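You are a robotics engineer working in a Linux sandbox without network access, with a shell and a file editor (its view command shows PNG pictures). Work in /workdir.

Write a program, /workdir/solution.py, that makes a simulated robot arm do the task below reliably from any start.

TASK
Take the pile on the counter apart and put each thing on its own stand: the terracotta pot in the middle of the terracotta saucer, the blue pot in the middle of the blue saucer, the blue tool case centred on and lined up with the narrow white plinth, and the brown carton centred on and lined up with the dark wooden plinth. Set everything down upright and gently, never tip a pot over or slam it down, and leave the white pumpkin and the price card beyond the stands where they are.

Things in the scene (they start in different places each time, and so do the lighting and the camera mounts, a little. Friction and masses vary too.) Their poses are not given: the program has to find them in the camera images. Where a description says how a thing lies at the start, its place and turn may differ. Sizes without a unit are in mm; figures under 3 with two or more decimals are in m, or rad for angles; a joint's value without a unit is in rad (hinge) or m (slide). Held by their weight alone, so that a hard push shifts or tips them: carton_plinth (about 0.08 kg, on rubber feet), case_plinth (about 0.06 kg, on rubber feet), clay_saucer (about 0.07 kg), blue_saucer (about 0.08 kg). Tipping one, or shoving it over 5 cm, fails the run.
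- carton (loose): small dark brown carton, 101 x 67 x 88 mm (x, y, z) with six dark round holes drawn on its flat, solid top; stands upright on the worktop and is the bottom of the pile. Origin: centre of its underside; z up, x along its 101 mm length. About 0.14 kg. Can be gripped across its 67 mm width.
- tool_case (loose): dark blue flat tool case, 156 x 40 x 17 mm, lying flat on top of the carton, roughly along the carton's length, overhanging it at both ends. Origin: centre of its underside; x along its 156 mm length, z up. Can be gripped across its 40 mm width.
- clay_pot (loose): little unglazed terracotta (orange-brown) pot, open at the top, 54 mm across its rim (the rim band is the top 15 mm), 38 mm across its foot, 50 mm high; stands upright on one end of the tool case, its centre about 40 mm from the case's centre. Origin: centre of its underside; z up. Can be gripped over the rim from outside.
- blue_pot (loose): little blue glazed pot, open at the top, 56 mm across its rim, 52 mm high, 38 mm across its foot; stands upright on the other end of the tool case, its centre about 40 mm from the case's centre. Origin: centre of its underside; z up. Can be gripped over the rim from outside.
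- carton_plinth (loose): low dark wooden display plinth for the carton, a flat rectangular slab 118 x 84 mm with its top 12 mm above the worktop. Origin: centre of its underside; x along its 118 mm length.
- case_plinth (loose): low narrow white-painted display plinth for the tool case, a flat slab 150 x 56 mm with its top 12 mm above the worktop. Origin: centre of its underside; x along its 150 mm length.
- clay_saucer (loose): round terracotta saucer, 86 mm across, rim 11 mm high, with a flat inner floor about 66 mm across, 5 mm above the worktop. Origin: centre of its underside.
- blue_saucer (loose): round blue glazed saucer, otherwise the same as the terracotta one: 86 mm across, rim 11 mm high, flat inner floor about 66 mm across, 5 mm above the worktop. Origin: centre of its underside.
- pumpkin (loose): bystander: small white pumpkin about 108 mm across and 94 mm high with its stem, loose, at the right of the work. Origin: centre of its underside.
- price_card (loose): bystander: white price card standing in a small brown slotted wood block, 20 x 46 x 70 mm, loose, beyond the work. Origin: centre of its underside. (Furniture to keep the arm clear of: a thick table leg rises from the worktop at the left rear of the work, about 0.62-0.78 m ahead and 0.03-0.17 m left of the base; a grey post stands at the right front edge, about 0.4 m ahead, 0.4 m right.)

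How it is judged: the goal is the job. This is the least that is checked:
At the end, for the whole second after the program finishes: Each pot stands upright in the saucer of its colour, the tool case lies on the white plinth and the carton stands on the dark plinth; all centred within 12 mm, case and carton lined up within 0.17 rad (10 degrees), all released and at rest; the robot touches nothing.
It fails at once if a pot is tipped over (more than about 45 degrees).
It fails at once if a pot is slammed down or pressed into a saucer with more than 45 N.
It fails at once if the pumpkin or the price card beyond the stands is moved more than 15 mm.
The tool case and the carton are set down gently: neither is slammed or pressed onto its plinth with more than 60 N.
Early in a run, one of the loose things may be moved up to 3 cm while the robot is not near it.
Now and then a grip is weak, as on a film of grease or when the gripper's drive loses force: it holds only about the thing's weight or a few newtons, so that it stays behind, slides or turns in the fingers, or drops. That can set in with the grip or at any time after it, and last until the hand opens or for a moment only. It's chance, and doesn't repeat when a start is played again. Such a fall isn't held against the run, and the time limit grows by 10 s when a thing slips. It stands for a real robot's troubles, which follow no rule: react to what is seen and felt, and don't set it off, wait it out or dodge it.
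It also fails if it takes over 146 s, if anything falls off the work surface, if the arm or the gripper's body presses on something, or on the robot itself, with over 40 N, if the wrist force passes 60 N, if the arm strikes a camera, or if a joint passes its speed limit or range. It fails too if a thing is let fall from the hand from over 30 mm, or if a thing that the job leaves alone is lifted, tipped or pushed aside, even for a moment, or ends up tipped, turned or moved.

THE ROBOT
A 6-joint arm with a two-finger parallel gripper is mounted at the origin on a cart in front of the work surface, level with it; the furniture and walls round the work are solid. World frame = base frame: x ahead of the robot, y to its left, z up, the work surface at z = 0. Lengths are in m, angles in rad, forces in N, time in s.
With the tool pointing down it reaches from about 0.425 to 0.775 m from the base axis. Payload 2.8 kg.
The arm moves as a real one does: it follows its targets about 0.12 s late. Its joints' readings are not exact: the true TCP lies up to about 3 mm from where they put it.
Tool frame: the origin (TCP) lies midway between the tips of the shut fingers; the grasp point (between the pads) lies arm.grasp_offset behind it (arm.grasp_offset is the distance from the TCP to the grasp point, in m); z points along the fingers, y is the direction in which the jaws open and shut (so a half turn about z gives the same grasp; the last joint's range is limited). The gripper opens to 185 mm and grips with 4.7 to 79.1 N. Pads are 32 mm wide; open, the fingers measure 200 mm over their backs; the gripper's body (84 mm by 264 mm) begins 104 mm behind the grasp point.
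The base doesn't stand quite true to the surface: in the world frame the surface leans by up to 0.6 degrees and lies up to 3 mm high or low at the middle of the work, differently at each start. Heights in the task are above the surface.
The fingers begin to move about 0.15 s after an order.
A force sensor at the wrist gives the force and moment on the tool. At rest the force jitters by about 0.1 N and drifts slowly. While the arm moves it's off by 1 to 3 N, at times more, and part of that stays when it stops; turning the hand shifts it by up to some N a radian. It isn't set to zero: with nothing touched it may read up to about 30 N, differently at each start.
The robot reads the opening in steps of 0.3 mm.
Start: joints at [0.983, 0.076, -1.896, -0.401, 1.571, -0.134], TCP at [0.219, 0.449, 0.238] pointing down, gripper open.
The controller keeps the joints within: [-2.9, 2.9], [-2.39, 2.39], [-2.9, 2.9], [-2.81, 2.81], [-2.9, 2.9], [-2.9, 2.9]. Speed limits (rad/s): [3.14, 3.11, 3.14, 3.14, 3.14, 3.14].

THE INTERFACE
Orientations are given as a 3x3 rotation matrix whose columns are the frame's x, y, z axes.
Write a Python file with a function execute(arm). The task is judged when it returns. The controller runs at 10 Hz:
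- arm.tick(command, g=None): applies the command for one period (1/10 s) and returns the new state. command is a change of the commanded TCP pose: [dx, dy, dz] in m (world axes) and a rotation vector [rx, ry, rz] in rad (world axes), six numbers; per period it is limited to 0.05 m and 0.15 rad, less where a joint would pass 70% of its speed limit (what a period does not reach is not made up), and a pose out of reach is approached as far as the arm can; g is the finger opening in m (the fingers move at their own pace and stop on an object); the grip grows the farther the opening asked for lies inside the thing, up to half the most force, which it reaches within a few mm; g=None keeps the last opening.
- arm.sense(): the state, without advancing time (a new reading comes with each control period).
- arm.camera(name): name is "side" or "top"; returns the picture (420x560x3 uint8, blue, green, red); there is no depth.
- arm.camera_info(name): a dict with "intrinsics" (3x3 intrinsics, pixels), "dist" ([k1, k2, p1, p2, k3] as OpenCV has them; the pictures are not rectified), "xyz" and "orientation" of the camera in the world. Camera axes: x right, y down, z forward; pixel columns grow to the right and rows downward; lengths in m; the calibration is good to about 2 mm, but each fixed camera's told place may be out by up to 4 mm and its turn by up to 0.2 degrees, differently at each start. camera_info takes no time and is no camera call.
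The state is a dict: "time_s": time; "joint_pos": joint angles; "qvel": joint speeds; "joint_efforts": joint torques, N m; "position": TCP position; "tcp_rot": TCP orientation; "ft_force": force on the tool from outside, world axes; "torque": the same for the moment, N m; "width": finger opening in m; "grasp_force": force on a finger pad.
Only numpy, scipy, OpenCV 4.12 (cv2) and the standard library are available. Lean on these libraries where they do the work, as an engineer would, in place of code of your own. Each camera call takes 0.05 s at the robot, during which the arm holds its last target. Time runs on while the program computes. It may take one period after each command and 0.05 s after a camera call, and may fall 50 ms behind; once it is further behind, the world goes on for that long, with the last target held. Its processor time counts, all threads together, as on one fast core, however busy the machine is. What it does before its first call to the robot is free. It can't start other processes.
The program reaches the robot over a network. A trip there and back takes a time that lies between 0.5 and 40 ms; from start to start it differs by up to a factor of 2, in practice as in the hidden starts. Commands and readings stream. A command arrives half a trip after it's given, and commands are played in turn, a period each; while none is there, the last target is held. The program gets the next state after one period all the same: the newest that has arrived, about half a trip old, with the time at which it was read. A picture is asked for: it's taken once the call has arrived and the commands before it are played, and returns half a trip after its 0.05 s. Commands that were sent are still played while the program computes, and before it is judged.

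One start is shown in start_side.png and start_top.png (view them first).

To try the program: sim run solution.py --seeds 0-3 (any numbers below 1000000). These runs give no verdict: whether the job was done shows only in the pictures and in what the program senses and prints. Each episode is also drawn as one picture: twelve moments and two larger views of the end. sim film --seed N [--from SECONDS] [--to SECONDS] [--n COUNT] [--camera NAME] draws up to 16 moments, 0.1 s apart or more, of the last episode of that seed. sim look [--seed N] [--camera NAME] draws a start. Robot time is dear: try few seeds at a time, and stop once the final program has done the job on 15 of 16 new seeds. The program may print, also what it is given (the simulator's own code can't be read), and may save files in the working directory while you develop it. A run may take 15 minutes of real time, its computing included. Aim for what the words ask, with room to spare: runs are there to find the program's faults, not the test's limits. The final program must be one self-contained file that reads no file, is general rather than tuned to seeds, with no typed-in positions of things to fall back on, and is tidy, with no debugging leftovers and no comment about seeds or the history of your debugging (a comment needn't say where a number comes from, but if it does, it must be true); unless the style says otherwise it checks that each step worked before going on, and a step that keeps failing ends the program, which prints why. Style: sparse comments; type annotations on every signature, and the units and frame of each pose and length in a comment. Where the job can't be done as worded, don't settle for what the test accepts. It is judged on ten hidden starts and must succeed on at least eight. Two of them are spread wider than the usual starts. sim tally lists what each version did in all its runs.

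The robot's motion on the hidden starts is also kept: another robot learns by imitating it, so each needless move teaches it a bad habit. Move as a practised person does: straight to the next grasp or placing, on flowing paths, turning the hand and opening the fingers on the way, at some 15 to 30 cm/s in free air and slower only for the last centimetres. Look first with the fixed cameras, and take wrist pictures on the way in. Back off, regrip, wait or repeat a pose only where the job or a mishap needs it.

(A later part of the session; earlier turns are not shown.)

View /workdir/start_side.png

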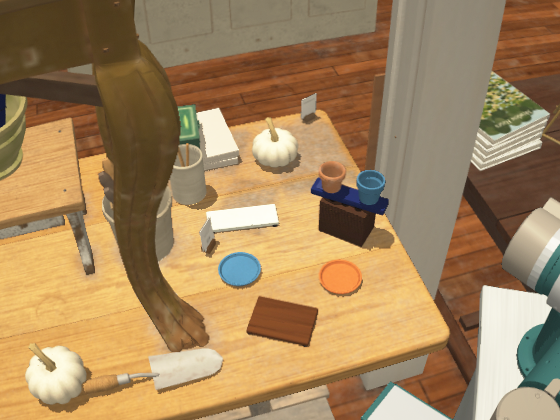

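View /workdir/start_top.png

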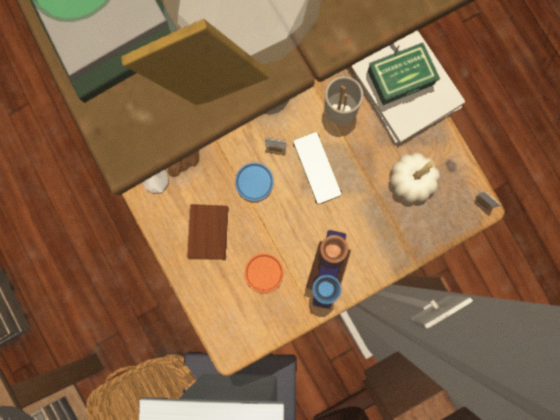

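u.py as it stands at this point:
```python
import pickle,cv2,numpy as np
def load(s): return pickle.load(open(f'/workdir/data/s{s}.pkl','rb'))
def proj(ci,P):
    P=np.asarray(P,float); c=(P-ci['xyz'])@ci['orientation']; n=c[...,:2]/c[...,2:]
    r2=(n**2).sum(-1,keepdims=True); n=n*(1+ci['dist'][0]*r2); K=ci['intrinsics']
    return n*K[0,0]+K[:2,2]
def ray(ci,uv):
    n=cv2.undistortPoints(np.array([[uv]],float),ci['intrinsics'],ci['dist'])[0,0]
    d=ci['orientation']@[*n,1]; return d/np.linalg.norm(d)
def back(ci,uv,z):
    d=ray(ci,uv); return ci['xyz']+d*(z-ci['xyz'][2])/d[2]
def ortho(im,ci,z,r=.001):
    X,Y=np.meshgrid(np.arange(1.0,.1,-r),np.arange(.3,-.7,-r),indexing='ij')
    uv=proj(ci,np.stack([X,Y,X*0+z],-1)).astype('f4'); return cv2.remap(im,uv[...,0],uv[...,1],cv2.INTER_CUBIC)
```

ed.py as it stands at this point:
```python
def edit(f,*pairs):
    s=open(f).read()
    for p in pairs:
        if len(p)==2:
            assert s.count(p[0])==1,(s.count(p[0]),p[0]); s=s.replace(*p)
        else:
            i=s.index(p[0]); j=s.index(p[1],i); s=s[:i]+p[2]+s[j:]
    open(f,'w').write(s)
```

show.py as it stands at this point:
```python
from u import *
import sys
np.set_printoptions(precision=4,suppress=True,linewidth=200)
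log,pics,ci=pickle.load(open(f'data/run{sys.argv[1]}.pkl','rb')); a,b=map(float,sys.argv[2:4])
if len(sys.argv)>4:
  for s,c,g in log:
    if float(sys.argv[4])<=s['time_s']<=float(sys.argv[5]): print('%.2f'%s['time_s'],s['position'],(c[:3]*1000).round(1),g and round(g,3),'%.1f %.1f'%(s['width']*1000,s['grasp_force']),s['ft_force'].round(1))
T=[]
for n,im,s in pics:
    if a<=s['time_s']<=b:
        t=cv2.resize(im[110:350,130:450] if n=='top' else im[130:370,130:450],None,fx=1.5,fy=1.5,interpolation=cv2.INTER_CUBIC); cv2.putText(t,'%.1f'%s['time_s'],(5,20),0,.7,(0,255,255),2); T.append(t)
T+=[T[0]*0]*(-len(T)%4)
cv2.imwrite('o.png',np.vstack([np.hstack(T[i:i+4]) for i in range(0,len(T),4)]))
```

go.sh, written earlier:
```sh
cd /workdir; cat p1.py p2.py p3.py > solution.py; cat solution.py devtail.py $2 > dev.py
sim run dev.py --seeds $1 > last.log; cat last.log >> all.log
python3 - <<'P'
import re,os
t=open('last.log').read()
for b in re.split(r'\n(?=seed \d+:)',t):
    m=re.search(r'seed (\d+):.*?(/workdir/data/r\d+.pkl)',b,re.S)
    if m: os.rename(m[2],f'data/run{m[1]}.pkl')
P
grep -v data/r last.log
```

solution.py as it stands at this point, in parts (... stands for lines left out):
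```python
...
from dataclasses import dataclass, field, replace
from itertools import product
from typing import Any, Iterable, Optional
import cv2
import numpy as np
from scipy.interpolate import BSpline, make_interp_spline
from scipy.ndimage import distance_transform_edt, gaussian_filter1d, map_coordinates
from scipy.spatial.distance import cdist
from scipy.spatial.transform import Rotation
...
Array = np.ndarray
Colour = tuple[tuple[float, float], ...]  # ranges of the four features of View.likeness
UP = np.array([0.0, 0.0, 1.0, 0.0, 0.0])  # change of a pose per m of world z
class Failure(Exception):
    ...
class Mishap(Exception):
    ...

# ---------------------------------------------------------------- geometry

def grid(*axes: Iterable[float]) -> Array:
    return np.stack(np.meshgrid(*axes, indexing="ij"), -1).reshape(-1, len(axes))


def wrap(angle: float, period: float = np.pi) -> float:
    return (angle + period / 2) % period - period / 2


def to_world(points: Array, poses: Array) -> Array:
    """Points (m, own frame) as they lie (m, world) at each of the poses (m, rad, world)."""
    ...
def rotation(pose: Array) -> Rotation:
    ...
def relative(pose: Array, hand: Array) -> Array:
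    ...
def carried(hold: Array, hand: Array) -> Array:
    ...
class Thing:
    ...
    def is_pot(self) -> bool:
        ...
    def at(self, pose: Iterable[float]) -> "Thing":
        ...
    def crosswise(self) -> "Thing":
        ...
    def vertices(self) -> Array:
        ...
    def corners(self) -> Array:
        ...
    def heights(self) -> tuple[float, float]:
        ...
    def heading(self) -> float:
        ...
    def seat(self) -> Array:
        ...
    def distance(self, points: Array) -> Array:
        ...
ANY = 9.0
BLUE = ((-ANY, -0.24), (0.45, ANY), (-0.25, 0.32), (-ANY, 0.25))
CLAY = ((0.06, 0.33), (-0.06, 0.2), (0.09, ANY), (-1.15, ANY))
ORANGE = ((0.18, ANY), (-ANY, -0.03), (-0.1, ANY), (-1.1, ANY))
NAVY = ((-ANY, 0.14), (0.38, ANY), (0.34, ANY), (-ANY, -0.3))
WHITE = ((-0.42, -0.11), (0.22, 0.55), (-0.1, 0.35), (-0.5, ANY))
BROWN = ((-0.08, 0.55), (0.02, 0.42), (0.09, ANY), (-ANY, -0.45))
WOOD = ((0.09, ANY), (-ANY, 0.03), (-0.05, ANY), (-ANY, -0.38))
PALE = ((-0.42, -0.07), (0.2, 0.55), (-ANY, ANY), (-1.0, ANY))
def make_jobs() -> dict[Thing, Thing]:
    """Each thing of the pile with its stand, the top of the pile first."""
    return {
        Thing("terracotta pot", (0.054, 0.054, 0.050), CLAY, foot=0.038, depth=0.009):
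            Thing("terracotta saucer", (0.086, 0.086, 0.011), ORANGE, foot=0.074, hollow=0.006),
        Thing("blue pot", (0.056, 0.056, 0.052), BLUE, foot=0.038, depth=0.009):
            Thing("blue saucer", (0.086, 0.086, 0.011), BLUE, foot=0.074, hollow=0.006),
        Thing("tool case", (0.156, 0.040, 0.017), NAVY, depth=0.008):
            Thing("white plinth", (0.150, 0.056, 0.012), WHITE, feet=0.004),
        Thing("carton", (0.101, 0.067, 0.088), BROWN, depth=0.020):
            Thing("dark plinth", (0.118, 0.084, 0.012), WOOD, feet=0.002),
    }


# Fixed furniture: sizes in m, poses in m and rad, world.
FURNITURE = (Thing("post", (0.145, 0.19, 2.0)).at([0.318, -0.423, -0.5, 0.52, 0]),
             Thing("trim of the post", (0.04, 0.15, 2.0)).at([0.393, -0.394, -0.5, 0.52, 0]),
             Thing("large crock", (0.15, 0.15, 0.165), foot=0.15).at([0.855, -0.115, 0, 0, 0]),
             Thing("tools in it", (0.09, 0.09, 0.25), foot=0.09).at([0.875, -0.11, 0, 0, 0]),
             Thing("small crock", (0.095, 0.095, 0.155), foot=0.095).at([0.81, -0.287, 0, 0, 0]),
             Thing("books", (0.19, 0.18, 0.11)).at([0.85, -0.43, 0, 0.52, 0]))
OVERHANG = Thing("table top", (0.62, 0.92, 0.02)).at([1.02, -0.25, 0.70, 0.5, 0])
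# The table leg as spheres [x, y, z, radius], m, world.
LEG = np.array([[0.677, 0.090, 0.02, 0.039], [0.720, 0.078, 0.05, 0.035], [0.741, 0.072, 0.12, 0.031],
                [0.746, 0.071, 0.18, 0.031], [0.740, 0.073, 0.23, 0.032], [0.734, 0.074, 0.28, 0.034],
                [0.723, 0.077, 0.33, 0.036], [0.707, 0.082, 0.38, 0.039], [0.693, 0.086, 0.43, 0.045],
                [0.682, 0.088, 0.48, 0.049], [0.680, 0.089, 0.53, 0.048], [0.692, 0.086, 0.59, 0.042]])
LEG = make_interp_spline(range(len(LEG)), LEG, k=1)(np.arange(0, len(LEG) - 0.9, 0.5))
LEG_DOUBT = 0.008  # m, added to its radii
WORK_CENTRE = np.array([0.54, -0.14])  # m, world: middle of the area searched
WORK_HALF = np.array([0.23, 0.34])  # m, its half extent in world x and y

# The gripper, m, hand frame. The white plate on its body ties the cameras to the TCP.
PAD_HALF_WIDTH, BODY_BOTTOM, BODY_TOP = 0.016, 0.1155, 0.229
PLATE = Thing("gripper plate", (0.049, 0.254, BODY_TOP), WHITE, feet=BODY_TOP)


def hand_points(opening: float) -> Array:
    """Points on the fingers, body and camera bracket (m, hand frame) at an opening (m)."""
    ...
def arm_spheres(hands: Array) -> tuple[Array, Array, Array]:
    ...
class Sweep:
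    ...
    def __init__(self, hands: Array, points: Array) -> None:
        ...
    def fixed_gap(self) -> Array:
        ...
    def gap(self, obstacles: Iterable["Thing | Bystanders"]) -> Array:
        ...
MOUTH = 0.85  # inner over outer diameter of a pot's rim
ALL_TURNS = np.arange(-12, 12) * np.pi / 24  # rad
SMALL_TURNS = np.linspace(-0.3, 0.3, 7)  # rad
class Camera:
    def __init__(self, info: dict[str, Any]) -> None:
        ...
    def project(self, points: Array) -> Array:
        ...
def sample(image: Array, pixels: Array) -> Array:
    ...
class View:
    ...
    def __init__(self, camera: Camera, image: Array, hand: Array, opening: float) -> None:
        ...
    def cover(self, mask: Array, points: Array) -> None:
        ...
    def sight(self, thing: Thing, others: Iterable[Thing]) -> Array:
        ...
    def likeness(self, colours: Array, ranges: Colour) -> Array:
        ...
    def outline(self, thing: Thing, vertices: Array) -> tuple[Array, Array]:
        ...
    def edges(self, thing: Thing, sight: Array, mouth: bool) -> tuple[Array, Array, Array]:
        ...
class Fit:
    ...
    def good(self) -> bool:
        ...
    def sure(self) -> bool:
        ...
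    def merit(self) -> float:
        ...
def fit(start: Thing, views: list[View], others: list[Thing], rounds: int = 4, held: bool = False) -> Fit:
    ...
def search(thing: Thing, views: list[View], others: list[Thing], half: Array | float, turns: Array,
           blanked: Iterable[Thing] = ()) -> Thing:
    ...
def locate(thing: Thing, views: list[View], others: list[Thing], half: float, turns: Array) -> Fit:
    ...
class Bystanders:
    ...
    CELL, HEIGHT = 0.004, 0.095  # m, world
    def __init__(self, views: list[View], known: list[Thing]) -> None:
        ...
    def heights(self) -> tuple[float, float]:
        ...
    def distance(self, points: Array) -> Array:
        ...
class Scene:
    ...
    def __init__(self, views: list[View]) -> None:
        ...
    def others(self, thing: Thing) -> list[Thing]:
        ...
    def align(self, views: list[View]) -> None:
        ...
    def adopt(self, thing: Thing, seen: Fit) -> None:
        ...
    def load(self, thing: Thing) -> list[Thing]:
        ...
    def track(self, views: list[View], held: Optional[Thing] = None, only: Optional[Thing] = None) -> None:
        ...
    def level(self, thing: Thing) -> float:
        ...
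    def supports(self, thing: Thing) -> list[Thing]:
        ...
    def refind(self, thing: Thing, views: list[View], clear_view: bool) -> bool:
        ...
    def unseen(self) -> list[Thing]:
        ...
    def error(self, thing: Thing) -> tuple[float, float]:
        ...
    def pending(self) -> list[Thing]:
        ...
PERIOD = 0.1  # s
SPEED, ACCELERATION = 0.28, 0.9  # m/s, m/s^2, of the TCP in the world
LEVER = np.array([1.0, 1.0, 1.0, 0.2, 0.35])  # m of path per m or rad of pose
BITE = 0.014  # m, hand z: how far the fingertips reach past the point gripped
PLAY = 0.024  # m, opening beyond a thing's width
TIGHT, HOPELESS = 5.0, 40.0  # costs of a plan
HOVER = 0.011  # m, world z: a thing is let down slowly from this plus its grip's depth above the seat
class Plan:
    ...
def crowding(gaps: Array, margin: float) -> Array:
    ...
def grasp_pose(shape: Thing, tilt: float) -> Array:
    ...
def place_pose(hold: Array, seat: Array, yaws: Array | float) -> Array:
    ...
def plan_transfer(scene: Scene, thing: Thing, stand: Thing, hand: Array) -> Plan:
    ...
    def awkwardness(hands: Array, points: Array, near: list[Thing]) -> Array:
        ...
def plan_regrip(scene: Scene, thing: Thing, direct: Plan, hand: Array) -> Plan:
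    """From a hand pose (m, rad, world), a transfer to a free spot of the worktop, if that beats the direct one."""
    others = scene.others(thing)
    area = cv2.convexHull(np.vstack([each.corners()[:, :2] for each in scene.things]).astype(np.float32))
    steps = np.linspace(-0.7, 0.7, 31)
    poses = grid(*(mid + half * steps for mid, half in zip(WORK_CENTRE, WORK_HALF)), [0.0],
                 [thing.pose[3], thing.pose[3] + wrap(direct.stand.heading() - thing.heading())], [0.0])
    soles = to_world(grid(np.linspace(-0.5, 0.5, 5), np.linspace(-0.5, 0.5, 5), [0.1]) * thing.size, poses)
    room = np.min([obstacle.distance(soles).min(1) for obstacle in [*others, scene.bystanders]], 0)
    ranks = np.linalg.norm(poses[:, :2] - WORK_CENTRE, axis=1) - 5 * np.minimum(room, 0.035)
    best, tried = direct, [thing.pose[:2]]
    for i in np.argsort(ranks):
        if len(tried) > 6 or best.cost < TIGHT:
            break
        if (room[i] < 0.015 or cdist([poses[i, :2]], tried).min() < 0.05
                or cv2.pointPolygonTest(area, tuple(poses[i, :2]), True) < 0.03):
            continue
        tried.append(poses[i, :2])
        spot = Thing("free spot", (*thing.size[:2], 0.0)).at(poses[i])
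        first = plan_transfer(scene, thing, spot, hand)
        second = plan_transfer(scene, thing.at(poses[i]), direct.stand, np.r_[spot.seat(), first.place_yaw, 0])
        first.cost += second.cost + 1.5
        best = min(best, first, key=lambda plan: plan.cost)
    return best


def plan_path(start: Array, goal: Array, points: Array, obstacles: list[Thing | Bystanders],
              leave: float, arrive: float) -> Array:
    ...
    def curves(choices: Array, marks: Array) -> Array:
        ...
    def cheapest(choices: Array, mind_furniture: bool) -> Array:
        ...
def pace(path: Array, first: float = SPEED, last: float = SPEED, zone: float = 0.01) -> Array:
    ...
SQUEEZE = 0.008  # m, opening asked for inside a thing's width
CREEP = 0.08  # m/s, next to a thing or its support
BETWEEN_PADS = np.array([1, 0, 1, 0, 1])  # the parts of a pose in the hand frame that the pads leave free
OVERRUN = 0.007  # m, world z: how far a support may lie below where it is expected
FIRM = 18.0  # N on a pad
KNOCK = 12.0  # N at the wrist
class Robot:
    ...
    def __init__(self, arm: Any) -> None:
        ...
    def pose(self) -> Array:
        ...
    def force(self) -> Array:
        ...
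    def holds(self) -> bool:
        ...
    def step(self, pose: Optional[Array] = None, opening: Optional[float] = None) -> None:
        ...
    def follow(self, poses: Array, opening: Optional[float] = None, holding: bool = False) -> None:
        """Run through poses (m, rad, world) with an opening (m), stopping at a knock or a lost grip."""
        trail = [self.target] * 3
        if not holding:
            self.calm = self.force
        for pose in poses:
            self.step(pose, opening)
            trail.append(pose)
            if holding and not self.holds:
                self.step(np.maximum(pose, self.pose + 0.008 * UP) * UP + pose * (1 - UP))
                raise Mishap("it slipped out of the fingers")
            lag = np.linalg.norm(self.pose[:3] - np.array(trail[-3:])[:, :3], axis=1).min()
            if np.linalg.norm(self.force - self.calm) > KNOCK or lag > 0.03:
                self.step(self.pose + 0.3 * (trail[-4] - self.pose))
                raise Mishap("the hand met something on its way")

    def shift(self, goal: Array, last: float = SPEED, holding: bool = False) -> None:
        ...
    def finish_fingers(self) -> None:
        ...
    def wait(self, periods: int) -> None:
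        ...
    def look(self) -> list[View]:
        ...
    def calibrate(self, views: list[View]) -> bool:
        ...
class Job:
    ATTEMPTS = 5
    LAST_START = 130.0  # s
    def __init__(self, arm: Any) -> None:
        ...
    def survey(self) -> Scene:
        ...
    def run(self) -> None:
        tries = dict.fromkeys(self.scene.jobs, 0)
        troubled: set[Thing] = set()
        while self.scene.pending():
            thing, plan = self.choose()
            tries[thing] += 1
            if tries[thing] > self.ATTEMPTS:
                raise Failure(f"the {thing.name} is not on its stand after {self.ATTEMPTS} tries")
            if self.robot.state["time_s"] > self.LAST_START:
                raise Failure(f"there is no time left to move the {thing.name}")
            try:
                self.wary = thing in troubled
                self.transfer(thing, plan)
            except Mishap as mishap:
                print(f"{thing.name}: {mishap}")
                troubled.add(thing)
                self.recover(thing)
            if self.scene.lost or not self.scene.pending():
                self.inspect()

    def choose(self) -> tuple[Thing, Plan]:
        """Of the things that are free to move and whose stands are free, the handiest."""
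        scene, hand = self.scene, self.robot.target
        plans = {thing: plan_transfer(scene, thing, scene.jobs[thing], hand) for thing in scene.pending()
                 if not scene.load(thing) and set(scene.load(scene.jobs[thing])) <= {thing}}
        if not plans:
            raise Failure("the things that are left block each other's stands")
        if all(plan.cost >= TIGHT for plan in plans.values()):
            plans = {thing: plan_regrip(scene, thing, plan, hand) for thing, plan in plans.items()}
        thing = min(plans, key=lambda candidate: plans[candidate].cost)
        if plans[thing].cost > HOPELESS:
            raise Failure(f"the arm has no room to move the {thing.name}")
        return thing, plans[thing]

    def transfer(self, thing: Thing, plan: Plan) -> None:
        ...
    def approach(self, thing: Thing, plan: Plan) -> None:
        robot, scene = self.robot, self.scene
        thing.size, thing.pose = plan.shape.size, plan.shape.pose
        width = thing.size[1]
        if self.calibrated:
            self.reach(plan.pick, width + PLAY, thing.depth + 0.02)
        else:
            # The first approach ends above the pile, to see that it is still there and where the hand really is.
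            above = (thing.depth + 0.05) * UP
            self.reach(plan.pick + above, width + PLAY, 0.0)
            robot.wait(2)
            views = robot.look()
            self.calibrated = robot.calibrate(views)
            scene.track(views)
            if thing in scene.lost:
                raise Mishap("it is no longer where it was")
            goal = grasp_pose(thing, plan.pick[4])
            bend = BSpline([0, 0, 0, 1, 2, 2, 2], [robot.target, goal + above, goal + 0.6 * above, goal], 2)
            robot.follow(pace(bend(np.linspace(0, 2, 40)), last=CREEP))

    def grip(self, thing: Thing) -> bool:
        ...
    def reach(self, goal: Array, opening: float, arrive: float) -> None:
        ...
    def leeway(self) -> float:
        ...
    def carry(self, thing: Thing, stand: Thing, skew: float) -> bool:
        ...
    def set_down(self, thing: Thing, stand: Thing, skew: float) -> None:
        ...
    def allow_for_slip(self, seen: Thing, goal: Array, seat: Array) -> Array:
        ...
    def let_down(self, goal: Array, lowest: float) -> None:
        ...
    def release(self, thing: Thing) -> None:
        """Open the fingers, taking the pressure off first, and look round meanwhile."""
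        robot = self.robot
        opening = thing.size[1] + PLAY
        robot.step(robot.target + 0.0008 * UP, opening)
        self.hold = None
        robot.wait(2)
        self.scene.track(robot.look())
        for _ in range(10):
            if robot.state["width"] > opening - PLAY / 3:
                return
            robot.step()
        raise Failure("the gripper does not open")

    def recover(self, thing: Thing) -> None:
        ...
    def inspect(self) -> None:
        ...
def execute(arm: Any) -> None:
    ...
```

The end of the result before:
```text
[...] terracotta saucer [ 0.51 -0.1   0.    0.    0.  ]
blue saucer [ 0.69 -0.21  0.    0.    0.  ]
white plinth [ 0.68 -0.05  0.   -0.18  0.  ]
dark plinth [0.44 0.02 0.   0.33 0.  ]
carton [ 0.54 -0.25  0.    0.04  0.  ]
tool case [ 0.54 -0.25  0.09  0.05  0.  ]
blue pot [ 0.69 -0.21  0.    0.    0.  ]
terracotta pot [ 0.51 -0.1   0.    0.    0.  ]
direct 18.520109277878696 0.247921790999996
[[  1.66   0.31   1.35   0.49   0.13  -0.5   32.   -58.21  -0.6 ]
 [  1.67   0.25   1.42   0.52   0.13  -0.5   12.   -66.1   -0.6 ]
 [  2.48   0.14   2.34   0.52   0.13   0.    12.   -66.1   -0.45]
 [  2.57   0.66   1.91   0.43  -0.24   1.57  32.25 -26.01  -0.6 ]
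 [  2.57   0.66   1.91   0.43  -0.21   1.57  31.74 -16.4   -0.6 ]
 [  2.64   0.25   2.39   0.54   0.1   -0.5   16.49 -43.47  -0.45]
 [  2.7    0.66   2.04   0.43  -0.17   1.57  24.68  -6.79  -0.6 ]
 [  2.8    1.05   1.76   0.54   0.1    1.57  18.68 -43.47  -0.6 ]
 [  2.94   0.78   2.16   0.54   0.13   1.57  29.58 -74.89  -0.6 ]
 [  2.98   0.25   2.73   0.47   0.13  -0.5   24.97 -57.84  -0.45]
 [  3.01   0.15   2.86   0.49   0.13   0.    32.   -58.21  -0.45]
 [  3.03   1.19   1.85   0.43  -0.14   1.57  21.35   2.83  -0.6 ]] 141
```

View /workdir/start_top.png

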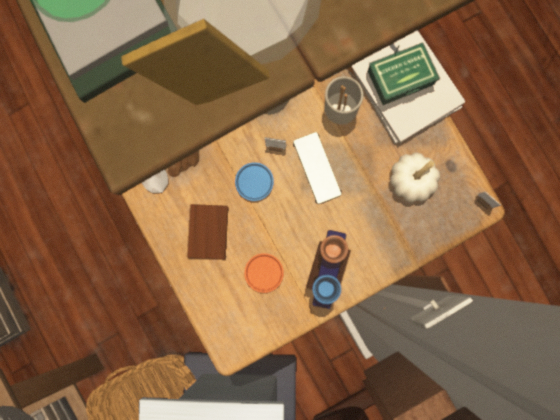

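```bash
cd /workdir && cat > wt.py <<'E'
from solution import *
from u import load
np.set_printoptions(precision=3,suppress=True)
ims=[]
for s in (0,1,2,3):
    im,ci=load(s)['top']; c=Camera(ci)
    xs=np.arange(.95,.2,-.002); ys=np.arange(.3,-.6,-.002)
    o=sample(im,c.project(grid(xs,ys,[0.]).reshape(len(xs),len(ys),3)))
    W=Thing('w',(.45,.62,0)).at([.60,-.155,0,.52,0])
    for x in np.arange(.3,.95,.1): cv2.line(o,(0,round((.95-x)/.002)),(450,round((.95-x)/.002)),(0,255,0),1); cv2.putText(o,'%.1f'%x,(0,round((.95-x)/.002)),0,.4,(255,255,255))
    for y in np.arange(-.5,.3,.1): cv2.line(o,(round((.3-y)/.002),0),(round((.3-y)/.002),400),(0,255,0),1); cv2.putText(o,'%.1f'%y,(round((.3-y)/.002),12),0,.4,(255,255,255))
    ims.append(o)
cv2.imwrite('o.png',np.vstack([np.hstack(ims[:2]),np.hstack(ims[2:])]))
E
python3 wt.py
```

View /workdir/o.png

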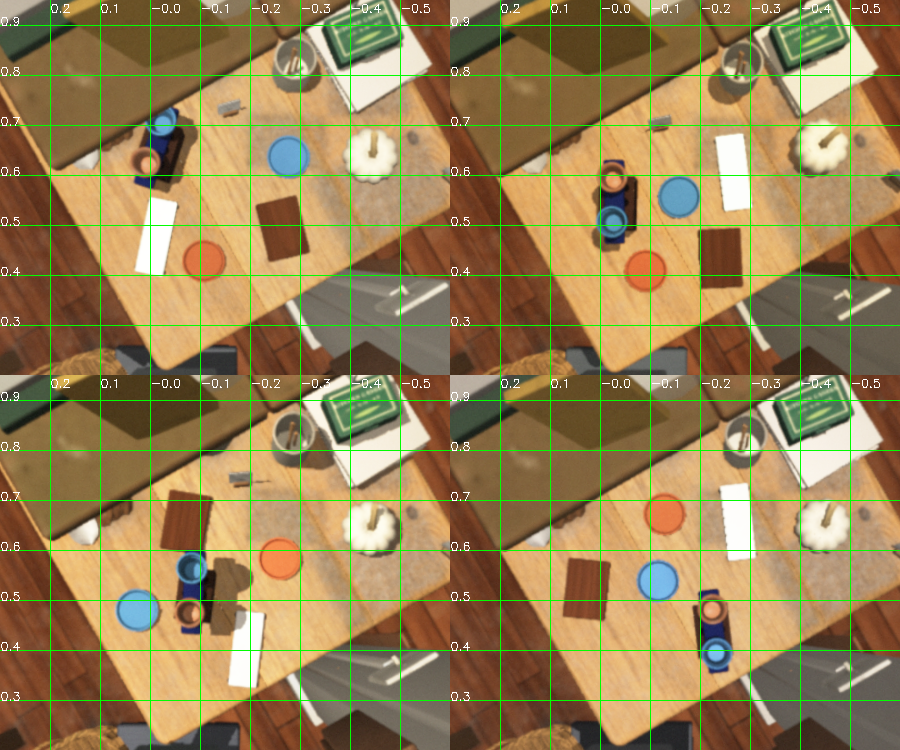

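```bash
cd /workdir && python3 - <<'E'
from ed import edit
edit('p1.py',('''OVERHANG = Thing(''','''ABOVE_WORKTOP = Thing("space above the worktop", (0.7, 0.7, 2.0)).at([0.678, -0.155, -0.5, 0.52, 0])
OVERHANG = Thing('''),
('''WORK_HALF = np.array([0.23, 0.34])  # m, its half extent in world x and y
''','''WORK_HALF = np.array([0.23, 0.34])  # m, its half extent in world x and y
ROOMIEST = np.array([0.47, -0.05])  # m, world: where the furniture hampers the arm least
'''))
edit('p3.py',('''    area = cv2.convexHull(np.vstack([each.corners()[:, :2] for each in scene.things]).astype(np.float32))
    steps = np.linspace(-0.7, 0.7, 31)
''','''    steps = np.linspace(-0.7, 0.7, 31)
    headings = np.array([thing.heading(), direct.stand.heading(), direct.stand.heading() + np.pi / 2])
'''),
('''[thing.pose[3], thing.pose[3] + wrap(direct.stand.heading() - thing.heading())], [0.0])''','''thing.pose[3] + wrap(headings - thing.heading()), [0.0])'''),
('''    ranks = np.linalg.norm(poses[:, :2] - WORK_CENTRE, axis=1) - 5''','''    room = np.minimum(room, -ABOVE_WORKTOP.distance(soles).max(1) - 0.01)
    ranks = np.linalg.norm(poses[:, :2] - ROOMIEST, axis=1) - 5'''),
('''        if (room[i] < 0.015 or cdist([poses[i, :2]], tried).min() < 0.05
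                or cv2.pointPolygonTest(area, tuple(poses[i, :2]), True) < 0.03):
''','''        if room[i] < 0.015 or cdist([poses[i, :2]], tried).min() < 0.05:
'''),
('''if len(tried) > 6 or''','''if len(tried) > 8 or'''))
edit('p1.py',('def wrap(angle: float, period: float = np.pi) -> float:','def wrap(angle: Array | float, period: float = np.pi) -> Array | float:'))
E
cat p1.py p2.py p3.py > solution.py; OMP_NUM_THREADS=1 python3 fz.py
```

```text
6.0 tool case c10.2 [ 0.61 -0.23  0.1   0.27 -0.45] [ 0.73 -0.02  0.02  0.31 -0.45] whit w40 gaps [21. 23. 16. 24. 20.  0.]
6.0 carton c0.3 [ 0.61 -0.23  0.05  0.26 -0.1 ] [ 0.47 -0.13  0.07  0.   -0.1 ] dark w67 gaps [33.  3. 33. 31. 20.  0.]
6.1 tool case c13.3 [ 0.6  -0.24  0.1  -1.3  -0.2 ] [ 0.7  -0.01  0.02  1.88 -0.2 ] whit w156 gaps [12. 33. 12. 24. 20.  0.]
6.1 carton c0.2 [ 0.6  -0.23  0.05  0.26  0.  ] [ 0.49 -0.09  0.07  0.   -0.  ] dark w67 gaps [41. 12. 41. 32. 20.  0.]
8.0 carton c0.3 [ 0.54 -0.28  0.05  0.1  -0.2 ] [ 0.58  0.01  0.07  0.02 -0.2 ] dark w67 gaps [32. 31. 32. 30. 20.  0.]
15.1 terracotta pot c2.8 [ 0.45 -0.    0.13  1.2  -0.45] [ 0.73 -0.03  0.03  0.4  -0.45] terr w54 gaps [20. 51. 19. 23. 14.  6.]
26.0 blue pot c0.1 [ 0.55 -0.22  0.13  0.4   0.  ] [ 0.61 -0.18  0.03  0.4  -0.  ] blue w56 gaps [38. 38. 38. 24. -1. 93.]
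40.0 tool case c2.2 [ 0.41 -0.22  0.09  0.93  0.  ] [ 0.45 -0.04  0.02  1.43 -0.  ] whit w156 gaps [26. 26. 26. 35. 20.  0.]
44.0 carton c13.4 [ 0.54 -0.32  0.06  0.29  0.45] [ 0.62 -0.12  0.06  0.01  0.45] free w67 gaps [26. 26. 24. 20. 19. 25.]
44.0 carton c11.2 [ 0.63 -0.12  0.06  0.01 -0.6 ] [ 0.72 -0.03  0.07  0.01 -0.6 ] dark w67 gaps [12. 24. 11. 21. 20.  0.]
48.0 terracotta pot c4.2 [ 0.58 -0.09  0.14 -1.2   0.9 ] [ 0.49 -0.44  0.04  0.4   0.9 ] terr w54 gaps [32. 22. 22. 17. 10.  6.]
48.0 tool case c0.2 [ 0.54 -0.1   0.09 -0.17  0.  ] [ 0.45 -0.19  0.02 -0.15 -0.  ] whit w40 gaps [21. 26. 21. 18. 20.  6.]
49.0 blue pot c10.9 [ 0.59 -0.02  0.14 -1.2   0.9 ] [ 0.48 -0.43  0.04  0.4   0.9 ] blue w56 gaps [26. 32. 23. 23. 14.  0.]
49.0 tool case c0.1 [ 0.56 -0.05  0.09  0.43  0.  ] [ 0.49  0.05  0.02  0.17 -0.  ] whit w40 gaps [86. 26. 88. 28. 20.  0.]
49.1 blue pot c8.1 [ 0.59 -0.02  0.14 -1.    0.75] [ 0.51 -0.44  0.04  0.4   0.75] blue w56 gaps [13. 27. 13. 20. 14.  2.]
49.1 tool case c0.1 [ 0.56 -0.05  0.09  0.43  0.  ] [ 0.53  0.08  0.02  0.17 -0.  ] whit w40 gaps [85. 13. 56. 27. 20.  2.]
50.0 tool case c3.6 [ 0.53 -0.09  0.1   0.38  0.2 ] [ 0.64 -0.34  0.02  0.05  0.2 ] whit w40 gaps [21. 38. 21. 35. 20.  4.]
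50.0 carton c0.2 [ 0.54 -0.08  0.05  0.37  0.1 ] [ 0.44 -0.24  0.07  0.13  0.1 ] dark w67 gaps [26. 20. 26. 30. 20.  0.]
50.1 tool case c3.5 [ 0.53 -0.09  0.1   0.38  0.2 ] [ 0.64 -0.33  0.02  0.05  0.2 ] whit w40 gaps [24. 39. 24. 35. 20.  4.]
50.1 carton c1.5 [ 0.53 -0.08  0.05  0.37  0.3 ] [ 0.43 -0.29  0.07  0.13  0.3 ] dark w67 gaps [13. 24. 13. 28. 20.  0.]
51.0 tool case c2.5 [ 0.51 -0.25  0.09  1.39  0.  ] [ 0.49 -0.05  0.02  1.85 -0.  ] whit w156 gaps [42.  4. 42. 27. 19.  8.]
56.0 tool case c2.8 [ 0.51  0.05  0.1  -1.09 -0.3 ] [ 0.58 -0.33  0.02 -1.41 -0.3 ] whit w156 gaps [23. 24. 23. 35. 20.  0.]
57.1 carton c0.1 [ 0.5  -0.13  0.05 -0.08  0.  ] [ 0.5  -0.23  0.07  0.23 -0.  ] dark w67 gaps [59. -3. 59. 31. 20.  0.]
63.0 blue pot c4.6 [ 0.53 -0.27  0.14 -1.   -0.75] [ 0.71 -0.19  0.04 -0.8  -0.75] blue w56 gaps [22. 22. 22. 33. 14.  4.]
63.0 tool case c0.3 [ 0.56 -0.25  0.09  0.43  0.1 ] [ 0.41 -0.14  0.02  0.1   0.1 ] whit w40 gaps [32. 27. 32. 34. 20.  0.]
101.0 tool case c12.5 [ 0.66 -0.14  0.1   0.35  0.2 ] [ 0.38 -0.09  0.01  0.21  0.2 ] free w40 gaps [34. 30. 32. 35. 18. 22.]
101.0 tool case c13.4 [ 0.38 -0.09  0.01  0.21  0.2 ] [ 0.58 -0.04  0.01 -1.36  0.2 ] free w40 gaps [40. 40. 39. 25. 26. 39.]
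101.0 tool case c10.8 [ 0.58 -0.04  0.01 -1.36  0.75] [ 0.48 -0.38  0.03  0.21  0.75] whit w40 gaps [19. 41. 19. 35.  3.  0.]
101.1 tool case c12.5 [ 0.66 -0.14  0.1   0.35  0.2 ] [ 0.38 -0.09  0.01  0.21  0.2 ] free w40 gaps [34. 30. 32. 35. 18. 22.]
101.1 tool case c13.4 [ 0.38 -0.09  0.01  0.21  0.2 ] [ 0.58 -0.04  0.01 -1.36  0.2 ] free w40 gaps [40. 40. 39. 25. 26. 39.]
101.1 tool case c10.8 [ 0.58 -0.04  0.01 -1.36  0.75] [ 0.48 -0.38  0.03  0.21  0.75] whit w40 gaps [19. 41. 19. 35.  3.  0.]
103.1 tool case c4.8 [ 0.59 -0.09  0.09  0.32 -0.1 ] [ 0.47 -0.18  0.02  0.24 -0.1 ] whit w40 gaps [64. 82. 64. 23.  2. 88.]
142 regrip 0.09154929577464789 gap<4mm 0.04225352112676056
```

```bash
cd /workdir && python3 - <<'E'
from ed import edit
edit('p3.py',('''        while self.scene.pending():
            thing, plan = self.choose()
''','''        parked: list[Thing] = []
        while self.scene.pending():
            thing, plan = self.choose(parked or self.scene.pending())
            parked = [] if plan.stand in self.scene.things else [thing]
'''),
('''                troubled.add(thing)
''','''                troubled.add(thing)
                parked = []
'''),
('''    def choose(self) -> tuple[Thing, Plan]:
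        """Of the things that are free to move and whose stands are free, the handiest."""''','''    def choose(self, things: list[Thing]) -> tuple[Thing, Plan]:
        """The handiest of those things that are free to move and whose stands are free."""'''),
('''hand) for thing in scene.pending()
''','''hand) for thing in things
'''),
('''        width = thing.size[1]
        if self.calibrated:
            self.reach(plan.pick, width + PLAY, thing.depth + 0.02)''','''        opening = thing.size[1] + PLAY
        if self.calibrated:
            self.reach(plan.pick, opening, thing.depth + 0.02)'''),
('self.reach(plan.pick + above, width + PLAY, 0.0)','self.reach(plan.pick + above, opening, 0.0)'),
('''                self.step(np.maximum(pose, self.pose + 0.008 * UP) * UP + pose * (1 - UP))''','''                self.step(pose + max(self.pose[2] + 0.008 - pose[2], 0.0) * UP)'''))
E
cat p1.py p2.py p3.py > solution.py; awk 'length>120' solution.py; python3 -m pyflakes solution.py 2>&1 | head; bash go.sh 200-203
```

```text
seed 200: ran (32.67 s, 1.21 s of it while the program computed)
  peaks (forces smoothed over 0.04 s; joint_speed as a share of its limit): {'wrist_N': 12.44, 'joint_speed': 0.31}
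  printed:
    0.0 pick terracotta pot cost 0.1 [ 0.521 -0.203  0.132  0.2    0.   ] w 0.054 terracotta saucer
    4.0 calib True [-0.1  1.  -0.2]
    4.0 track [('white plinth', [9.0, -28.0, -2.0], 182)] 
    9.1   down [ 0.505  0.062  0.033  0.2   -0.003] G 40 dz 0.3 Fmax 4.5
    9.4 pick blue pot cost 0.0 [ 0.443 -0.227  0.134  0.2    0.   ] w 0.056 blue saucer
    15.9   down [ 0.43  -0.026  0.036  0.2   -0.003] G 40 dz 0.5 Fmax 7.2
    16.2 pick tool case cost 3.2 [ 0.487 -0.215  0.097  0.279 -0.3  ] w 0.04 white plinth
    22.7   down [ 0.685 -0.061  0.022 -0.059 -0.304] G 40 dz 0.9 Fmax 2.8
    23.0 pick carton cost 0.1 [ 0.48  -0.217  0.054  0.238  0.   ] w 0.067 dark plinth
    29.7   down [ 0.67  -0.186  0.068  0.024 -0.003] G 40 dz 1.0 Fmax 6.1
    30.0 track [('carton', [3.0, -2.0, 3.0], 69)] 
    terracotta pot: on its stand, 1.9 mm and 0.00 rad off
    blue pot: on its stand, 1.6 mm and 0.00 rad off
    tool case: on its stand, 2.3 mm and 0.00 rad off
    carton: on its stand, 5.2 mm and 0.01 rad off
seed 201: ran (32.04 s, 1.2 s of it while the program computed)
  peaks (forces smoothed over 0.04 s; joint_speed as a share of its limit): {'wrist_N': 14.09, 'joint_speed': 0.45}
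  printed:
    0.0 pick terracotta pot cost 0.1 [ 0.524 -0.21   0.132  0.     0.   ] w 0.054 terracotta saucer
    4.1 calib True [3.2 2.2 1.7]
    4.1 track [('white plinth', [-20.0, 8.0, 3.0], 76)] 
    8.9   down [ 0.462 -0.014  0.033  0.    -0.003] G 40 dz 1.7 Fmax 10.2
    9.2 pick blue pot cost 0.2 [ 0.448 -0.194  0.134  0.2   -0.1  ] w 0.056 blue saucer
    15.5   down [ 0.671 -0.037  0.036  0.4   -0.103] G 40 dz 2.7 Fmax 5.8
    15.8 pick tool case cost 0.9 [ 0.479 -0.2    0.099 -0.16   0.45 ] w 0.04 white plinth
    22.1   down [ 0.54  -0.296  0.024  0.134  0.447] G 40 dz -0.9 Fmax 5.2
    22.4 track [('tool case', [1.0, 3.0, -29.0], 24)] 
    22.4 pick carton cost 0.1 [ 0.488 -0.202  0.054 -0.152  0.   ] w 0.067 dark plinth
    29.0   down [ 0.673 -0.186  0.068  0.123 -0.004] G 39 dz 0.2 Fmax 5.6
    29.3 track [('carton', [0.0, 3.0, 9.0], 49)] 
    terracotta pot: on its stand, 2.5 mm and 0.00 rad off
    blue pot: on its stand, 1.7 mm and 0.00 rad off
    tool case: on its stand, 1.3 mm and 0.02 rad off
    carton: on its stand, 3.7 mm and 0.04 rad off
seed 202: ran (38.43 s, 1.65 s of it while the program computed)
  peaks (forces smoothed over 0.04 s; joint_speed as a share of its limit): {'wrist_N': 18.57, 'joint_speed': 0.4}
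  printed:
    0.0 pick blue pot cost 0.1 [ 0.506 -0.043  0.134  0.2    0.   ] w 0.056 blue saucer
    3.6 calib True [1.7 1.5 1.6]
    3.6 track [('blue saucer', [-26.0, 13.0, 0.0], 113)] 
    8.7   down [ 0.624 -0.197  0.035  0.2   -0.003] G 40 dz 0.2 Fmax 5.8
    9.0 pick terracotta pot cost 0.0 [ 0.427 -0.06   0.132  0.2    0.   ] w 0.054 terracotta saucer
    15.4   down [ 0.596 -0.031  0.034  0.2   -0.004] G 40 dz 0.6 Fmax 5.4
    15.7 pick tool case cost 0.0 [ 0.466 -0.049  0.092  0.199  0.   ] w 0.04 white plinth
    21.6   down [ 0.468 -0.147  0.018  0.269 -0.004] G 21 dz -1.4 Fmax 3.0
    21.9 track [('tool case', [1.0, -3.0, 36.0], 53)] 
    21.9 pick carton cost 2.8 [ 0.463 -0.047  0.054  0.22   0.1  ] w 0.067 free spot
    27.8   down [ 0.411 -0.045  0.056  0.22   0.096] G 39 dz 0.1 Fmax 12.4
    28.1 pick carton cost 1.2 [ 0.404 -0.047  0.058  0.214  0.75 ] w 0.067 dark plinth
    35.4   down [ 0.485 -0.353  0.071  0.302  0.747] G 39 dz -1.8 Fmax 7.8
    terracotta pot: on its stand, 1.8 mm and 0.00 rad off
    blue pot: on its stand, 2.0 mm and 0.00 rad off
    tool case: on its stand, 2.2 mm and 0.00 rad off
    carton: on its stand, 2.4 mm and 0.01 rad off
seed 203: ran (34.46 s, 1.22 s of it while the program computed)
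  peaks (forces smoothed over 0.04 s; joint_speed as a share of its limit): {'wrist_N': 9.36, 'joint_speed': 0.55}
  printed:
    0.0 pick terracotta pot cost 0.1 [ 0.524 -0.114  0.132  0.4    0.   ] w 0.054 terracotta saucer
    3.8 calib True [-0.6  0.1  0.1]
    3.8 track [('dark plinth', [-15.0, 14.0, 17.0], 37)] 
    8.6   down [ 0.425 -0.248  0.033  0.4   -0.003] G 40 dz 1.2 Fmax 6.2
    8.9 pick blue pot cost 1.8 [ 0.6   -0.099  0.136 -1.     0.6  ] w 0.056 blue saucer
    16.9   down [ 0.507 -0.398  0.038  1.2    0.598] G 40 dz 0.9 Fmax 4.1
    17.2 pick tool case cost 0.1 [ 0.563 -0.11   0.092  0.074  0.   ] w 0.04 white plinth
    25.2   down [ 0.523  0.042  0.03  -0.127 -0.004] G 40 dz -13.5 Fmax 5.9
    25.5 track [('tool case', [0.0, 3.0, -10.0], 57)] 
    25.5 pick carton cost 0.0 [ 0.562 -0.109  0.054  0.119  0.   ] w 0.067 dark plinth
    31.4   down [ 0.583 -0.208  0.068  0.065 -0.004] G 40 dz -0.1 Fmax 5.6
    terracotta pot: on its stand, 2.1 mm and 0.00 rad off
    blue pot: on its stand, 0.8 mm and 0.00 rad off
    tool case: on its stand, 0.8 mm and 0.01 rad off
    carton: on its stand, 0.8 mm and 0.01 rad off
seed 200 drawn, picture: /workdir/pics/film_105_200.png
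seed 201 drawn, picture: /workdir/pics/film_105_201.png
seed 202 drawn, picture: /workdir/pics/film_105_202.png
seed 203 drawn, picture: /workdir/pics/film_105_203.png
4 run
```

View /workdir/pics/film_105_202.png

```bash
cd /workdir && python3 show.py 203 20 24 19 25.5 | cut -c1-170; python3 - <<'E'
import pickle
l,p,ci=pickle.load(open('data/run202.pkl','rb'))
print([(round(r['time_s'],1),round(r['grasp_force'])) for r,_,_ in l if 18<r['time_s']<22])
E
```

View /workdir/o.png

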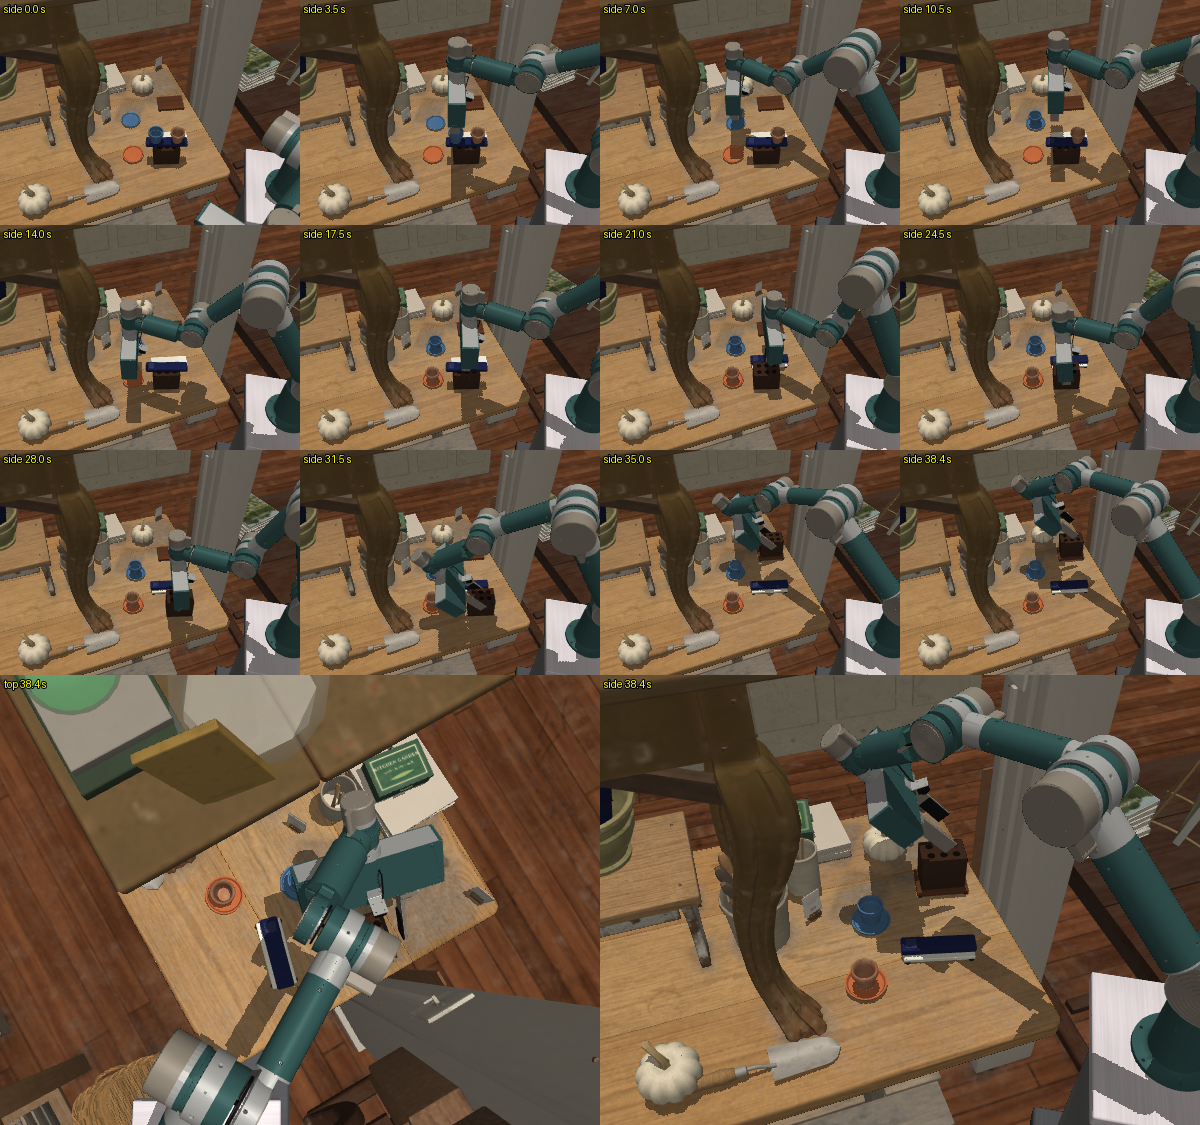

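```text
19.08 [ 0.5413 -0.2373  0.1296] [ 3.6 18.9  1.7] 0.064 64.0 0.0 [-3.2  7.3  3.8]
19.18 [ 0.5434 -0.2178  0.1303] [ 3.6 18.9  1.7] 0.064 64.0 0.0 [-3.7  7.8  2.6]
19.28 [ 0.547  -0.1989  0.1318] [ 3.6 18.9  1.6] 0.064 64.0 0.0 [-4.2  7.8  2.4]
19.38 [ 0.5508 -0.1802  0.1335] [ 3.6 18.8  1.1] 0.064 64.0 0.0 [-4.5  7.7  2.4]
19.48 [ 0.5546 -0.1615  0.1348] [ 3.4 17.6  0.3] 0.064 64.0 0.0 [-3.8  7.4  3.2]
19.58 [ 0.5581 -0.1436  0.1355] [ 2.6 13.6 -1. ] 0.064 64.0 0.0 [-3.   7.8  2.7]
19.68 [ 0.5608 -0.1284  0.1349] [ 1.5  7.6 -4.2] 0.064 64.0 0.0 [-4.1  8.6  3.1]
19.78 [ 0.5628 -0.1182  0.1324] [  0.4   2.1 -10.5] 0.064 64.0 0.0 [-4.2  8.8  3. ]
19.88 [ 0.5648 -0.1137  0.1276] [  0.    0.2 -12.8] 0.064 64.0 0.0 [-4.4  8.2  3.7]
19.98 [ 0.565  -0.1124  0.1165] [ 0.   0.  -8.7] 0.064 64.0 0.0 [-4.5  8.1  2.5]
20.08 [ 0.5643 -0.112   0.1053] [ 0.  0. -4.] 0.064 64.0 0.0 [-4.4  7.7  1.8]
20.18 [ 0.5642 -0.1115  0.0983] [ 0.   0.  -0.8] 0.064 64.0 0.0 [-4.4  7.3  2.2]
20.28 [ 0.5641 -0.1107  0.0949] [0. 0. 0.] 0.032 64.0 0.0 [-4.1  8.   2.3]
20.38 [ 0.5643 -0.1101  0.0941] [0. 0. 0.] None 62.6 0.0 [-3.8  8.1  2.6]
20.78 [ 0.5645 -0.1095  0.0937] [0. 0. 0.] None 39.3 39.5 [-8.   8.1  9.3]
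20.88 [ 0.5645 -0.1095  0.0937] [0.  0.  0.9] None 39.3 39.5 [-8.2  7.9  9.3]
20.98 [ 0.5645 -0.1095  0.0937] [0.  0.  4.4] None 39.3 39.5 [-8.2  7.9  9.2]
21.08 [ 0.5631 -0.109   0.0937] [-0.   0.   8.5] None 39.3 39.5 [-2.2  6.8  4.1]
21.18 [ 0.5602 -0.108   0.0975] [-0.3  1.1  9.7] None 39.3 39.5 [-4.9  7.8 -0.6]
21.28 [ 0.5619 -0.1077  0.1089] [-1.6  6.   5.8] None 39.3 39.5 [-3.8  6.8  1.3]
21.38 [ 0.5629 -0.104   0.1191] [-3.8 14.5  1.9] None 39.3 39.5 [-4.8  6.8  1.1]
21.48 [ 0.5632 -0.0939  0.126 ] [-5.7 21.9 -0.8] None 39.3 39.5 [-2.7  6.4  2.4]
21.58 [ 0.5572 -0.0749  0.1255] [-6.6 25.3 -1.9] None 39.3 39.5 [-4.5  6.3  0.5]
21.68 [ 0.5506 -0.0511  0.1236] [-6.7 25.7 -2.1] None 39.3 39.5 [-3.6  7.5  1.4]
21.78 [ 0.544  -0.0256  0.1215] [-6.2 23.7 -3.2] None 39.3 39.5 [-4.5  7.5  1.9]
21.88 [ 0.5378 -0.0011  0.1188] [-4.6 17.8 -7.2] None 39.3 39.5 [-3.7  9.   0.9]
21.98 [0.5332 0.0191 0.1147] [ -2.7  10.5 -13. ] None 39.3 39.5 [-4.9  8.7  2.1]
22.08 [0.531  0.0328 0.1065] [ -1.1   4.3 -18.9] None 39.3 39.5 [-4.1  8.7  1.9]
22.18 [0.5294 0.0401 0.0905] [ -0.2   0.8 -19.7] None 39.3 39.5 [-3.3  9.   1.6]
22.28 [0.528  0.0427 0.0706] [ -0.    0.  -13.2] None 39.3 39.5 [-4.1  8.4  0.6]
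22.38 [0.5265 0.0432 0.0536] [ 0.   0.  -5.4] None 39.3 39.5 [-3.5  7.9  0.1]
22.48 [0.526  0.0433 0.044 ] [ 0.   0.  -0.9] None 39.3 39.5 [-3.6  7.8 -0.4]
22.73 [0.5259 0.0433 0.0396] [-0.6  0.1 -1.7] None 39.3 39.5 [-3.8  7.8  1.4]
22.83 [0.5253 0.0433 0.0382] [-0.3  0.  -1.2] None 39.3 39.5 [-3.7  8.   1.5]
22.93 [0.5242 0.0433 0.0359] [-0.1  0.  -0.9] None 39.3 39.5 [-4.1  8.1  1. ]
23.03 [0.5237 0.0434 0.0343] [-0.1  0.  -0.8] None 39.3 39.5 [-3.7  8.   0.8]
23.13 [0.5235 0.0434 0.0333] [-0.   0.  -0.8] None 39.3 39.5 [-3.5  8.   1.2]
23.23 [0.5235 0.0434 0.0324] [-0.   0.  -0.8] None 39.3 39.5 [-3.5  8.1  1. ]
23.33 [0.5234 0.0434 0.0316] [-0.   0.  -0.8] None 39.3 39.5 [-3.9  8.   1.1]
23.43 [0.5234 0.0432 0.0308] [-0.   0.  -0.8] None 39.3 39.5 [-3.7  7.9  1.3]
23.53 [0.5233 0.0432 0.03  ] [-0.   0.  -0.8] None 39.3 39.5 [-3.8  8.   1.2]
23.63 [0.5233 0.0432 0.0291] [-0.   0.  -0.8] None 39.3 39.5 [-3.8  8.   1.1]
23.73 [0.5233 0.0431 0.0283] [-0.   0.  -0.8] None 39.3 39.5 [-3.9  8.   1.2]
23.83 [0.5233 0.0431 0.0275] [-0.   0.  -0.8] None 39.3 39.5 [-3.7  8.2  1. ]
23.93 [0.5233 0.043  0.0267] [-0.   0.  -0.8] None 39.3 39.5 [-3.9  7.8  1.2]
24.03 [0.5233 0.0427 0.0259] [-0.   0.  -0.8] None 39.3 39.5 [-4.1  8.1  0.9]
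24.13 [0.5234 0.0426 0.0251] [-0.   0.  -0.8] None 39.3 39.5 [-4.   8.1  1.3]
24.23 [0.5234 0.0426 0.0243] [-0.   0.  -0.8] None 39.3 39.5 [-3.8  8.   1.4]
24.33 [0.5234 0.0426 0.0235] [-0.   0.  -0.8] None 39.3 39.5 [-3.8  8.1  1.4]
24.43 [0.5234 0.0426 0.0227] [-0.   0.  -0.8] None 39.3 39.5 [-4.   8.   1.3]
24.53 [0.5234 0.0426 0.0219] [-0.   0.  -0.8] None 39.3 39.5 [-4.   7.9  1.3]
24.63 [0.5234 0.0426 0.0211] [-0.   0.  -0.8] None 39.3 39.5 [-4.   8.2  1.1]
24.73 [0.5234 0.0426 0.0203] [-0.   0.  -0.8] None 39.3 39.5 [-3.7  8.   1.2]
24.83 [0.5234 0.0426 0.0195] [-0.   0.  -0.8] None 39.3 39.5 [-4.   8.   0.9]
24.93 [0.5234 0.0426 0.0187] [-0.   0.  -0.8] None 39.3 39.5 [-4.  8.  1.]
25.03 [0.5234 0.0426 0.0179] [-0.   0.  -0.8] None 39.3 39.5 [-3.9  8.   1.1]
25.13 [0.5234 0.0426 0.0171] [-0.   0.  -0.8] None 39.3 39.5 [-3.9  8.3  1.1]
25.23 [0.5235 0.0425 0.0165] [-0.   0.  -0.8] None 39.3 39.5 [-5.2  8.8  6.9]
25.33 [0.5241 0.0424 0.0164] [0.  0.  0.8] 0.064 39.3 39.5 [-6.4  8.3 11.8]
25.43 [0.524  0.0424 0.0163] [0. 0. 0.] None 40.7 0.0 [-3.9  8.3  2. ]
[(18.3, 40), (18.4, 22), (18.5, 21), (18.6, 21), (18.7, 21), (18.8, 21), (18.9, 21), (19.0, 21), (19.1, 21), (19.2, 21), (19.3, 21), (19.4, 21), (19.5, 21), (19.6, 21), (19.7, 21), (19.8, 21), (19.9, 21), (20.2, 21), (20.3, 21), (20.4, 21), (20.5, 21), (20.6, 21), (20.7, 21), (20.8, 21), (20.9, 21), (21.0, 21), (21.1, 21), (21.2, 21), (21.3, 21), (21.4, 21), (21.5, 21), (21.6, 21), (21.7, 21), (21.8, 0), (21.9, 0)]
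```

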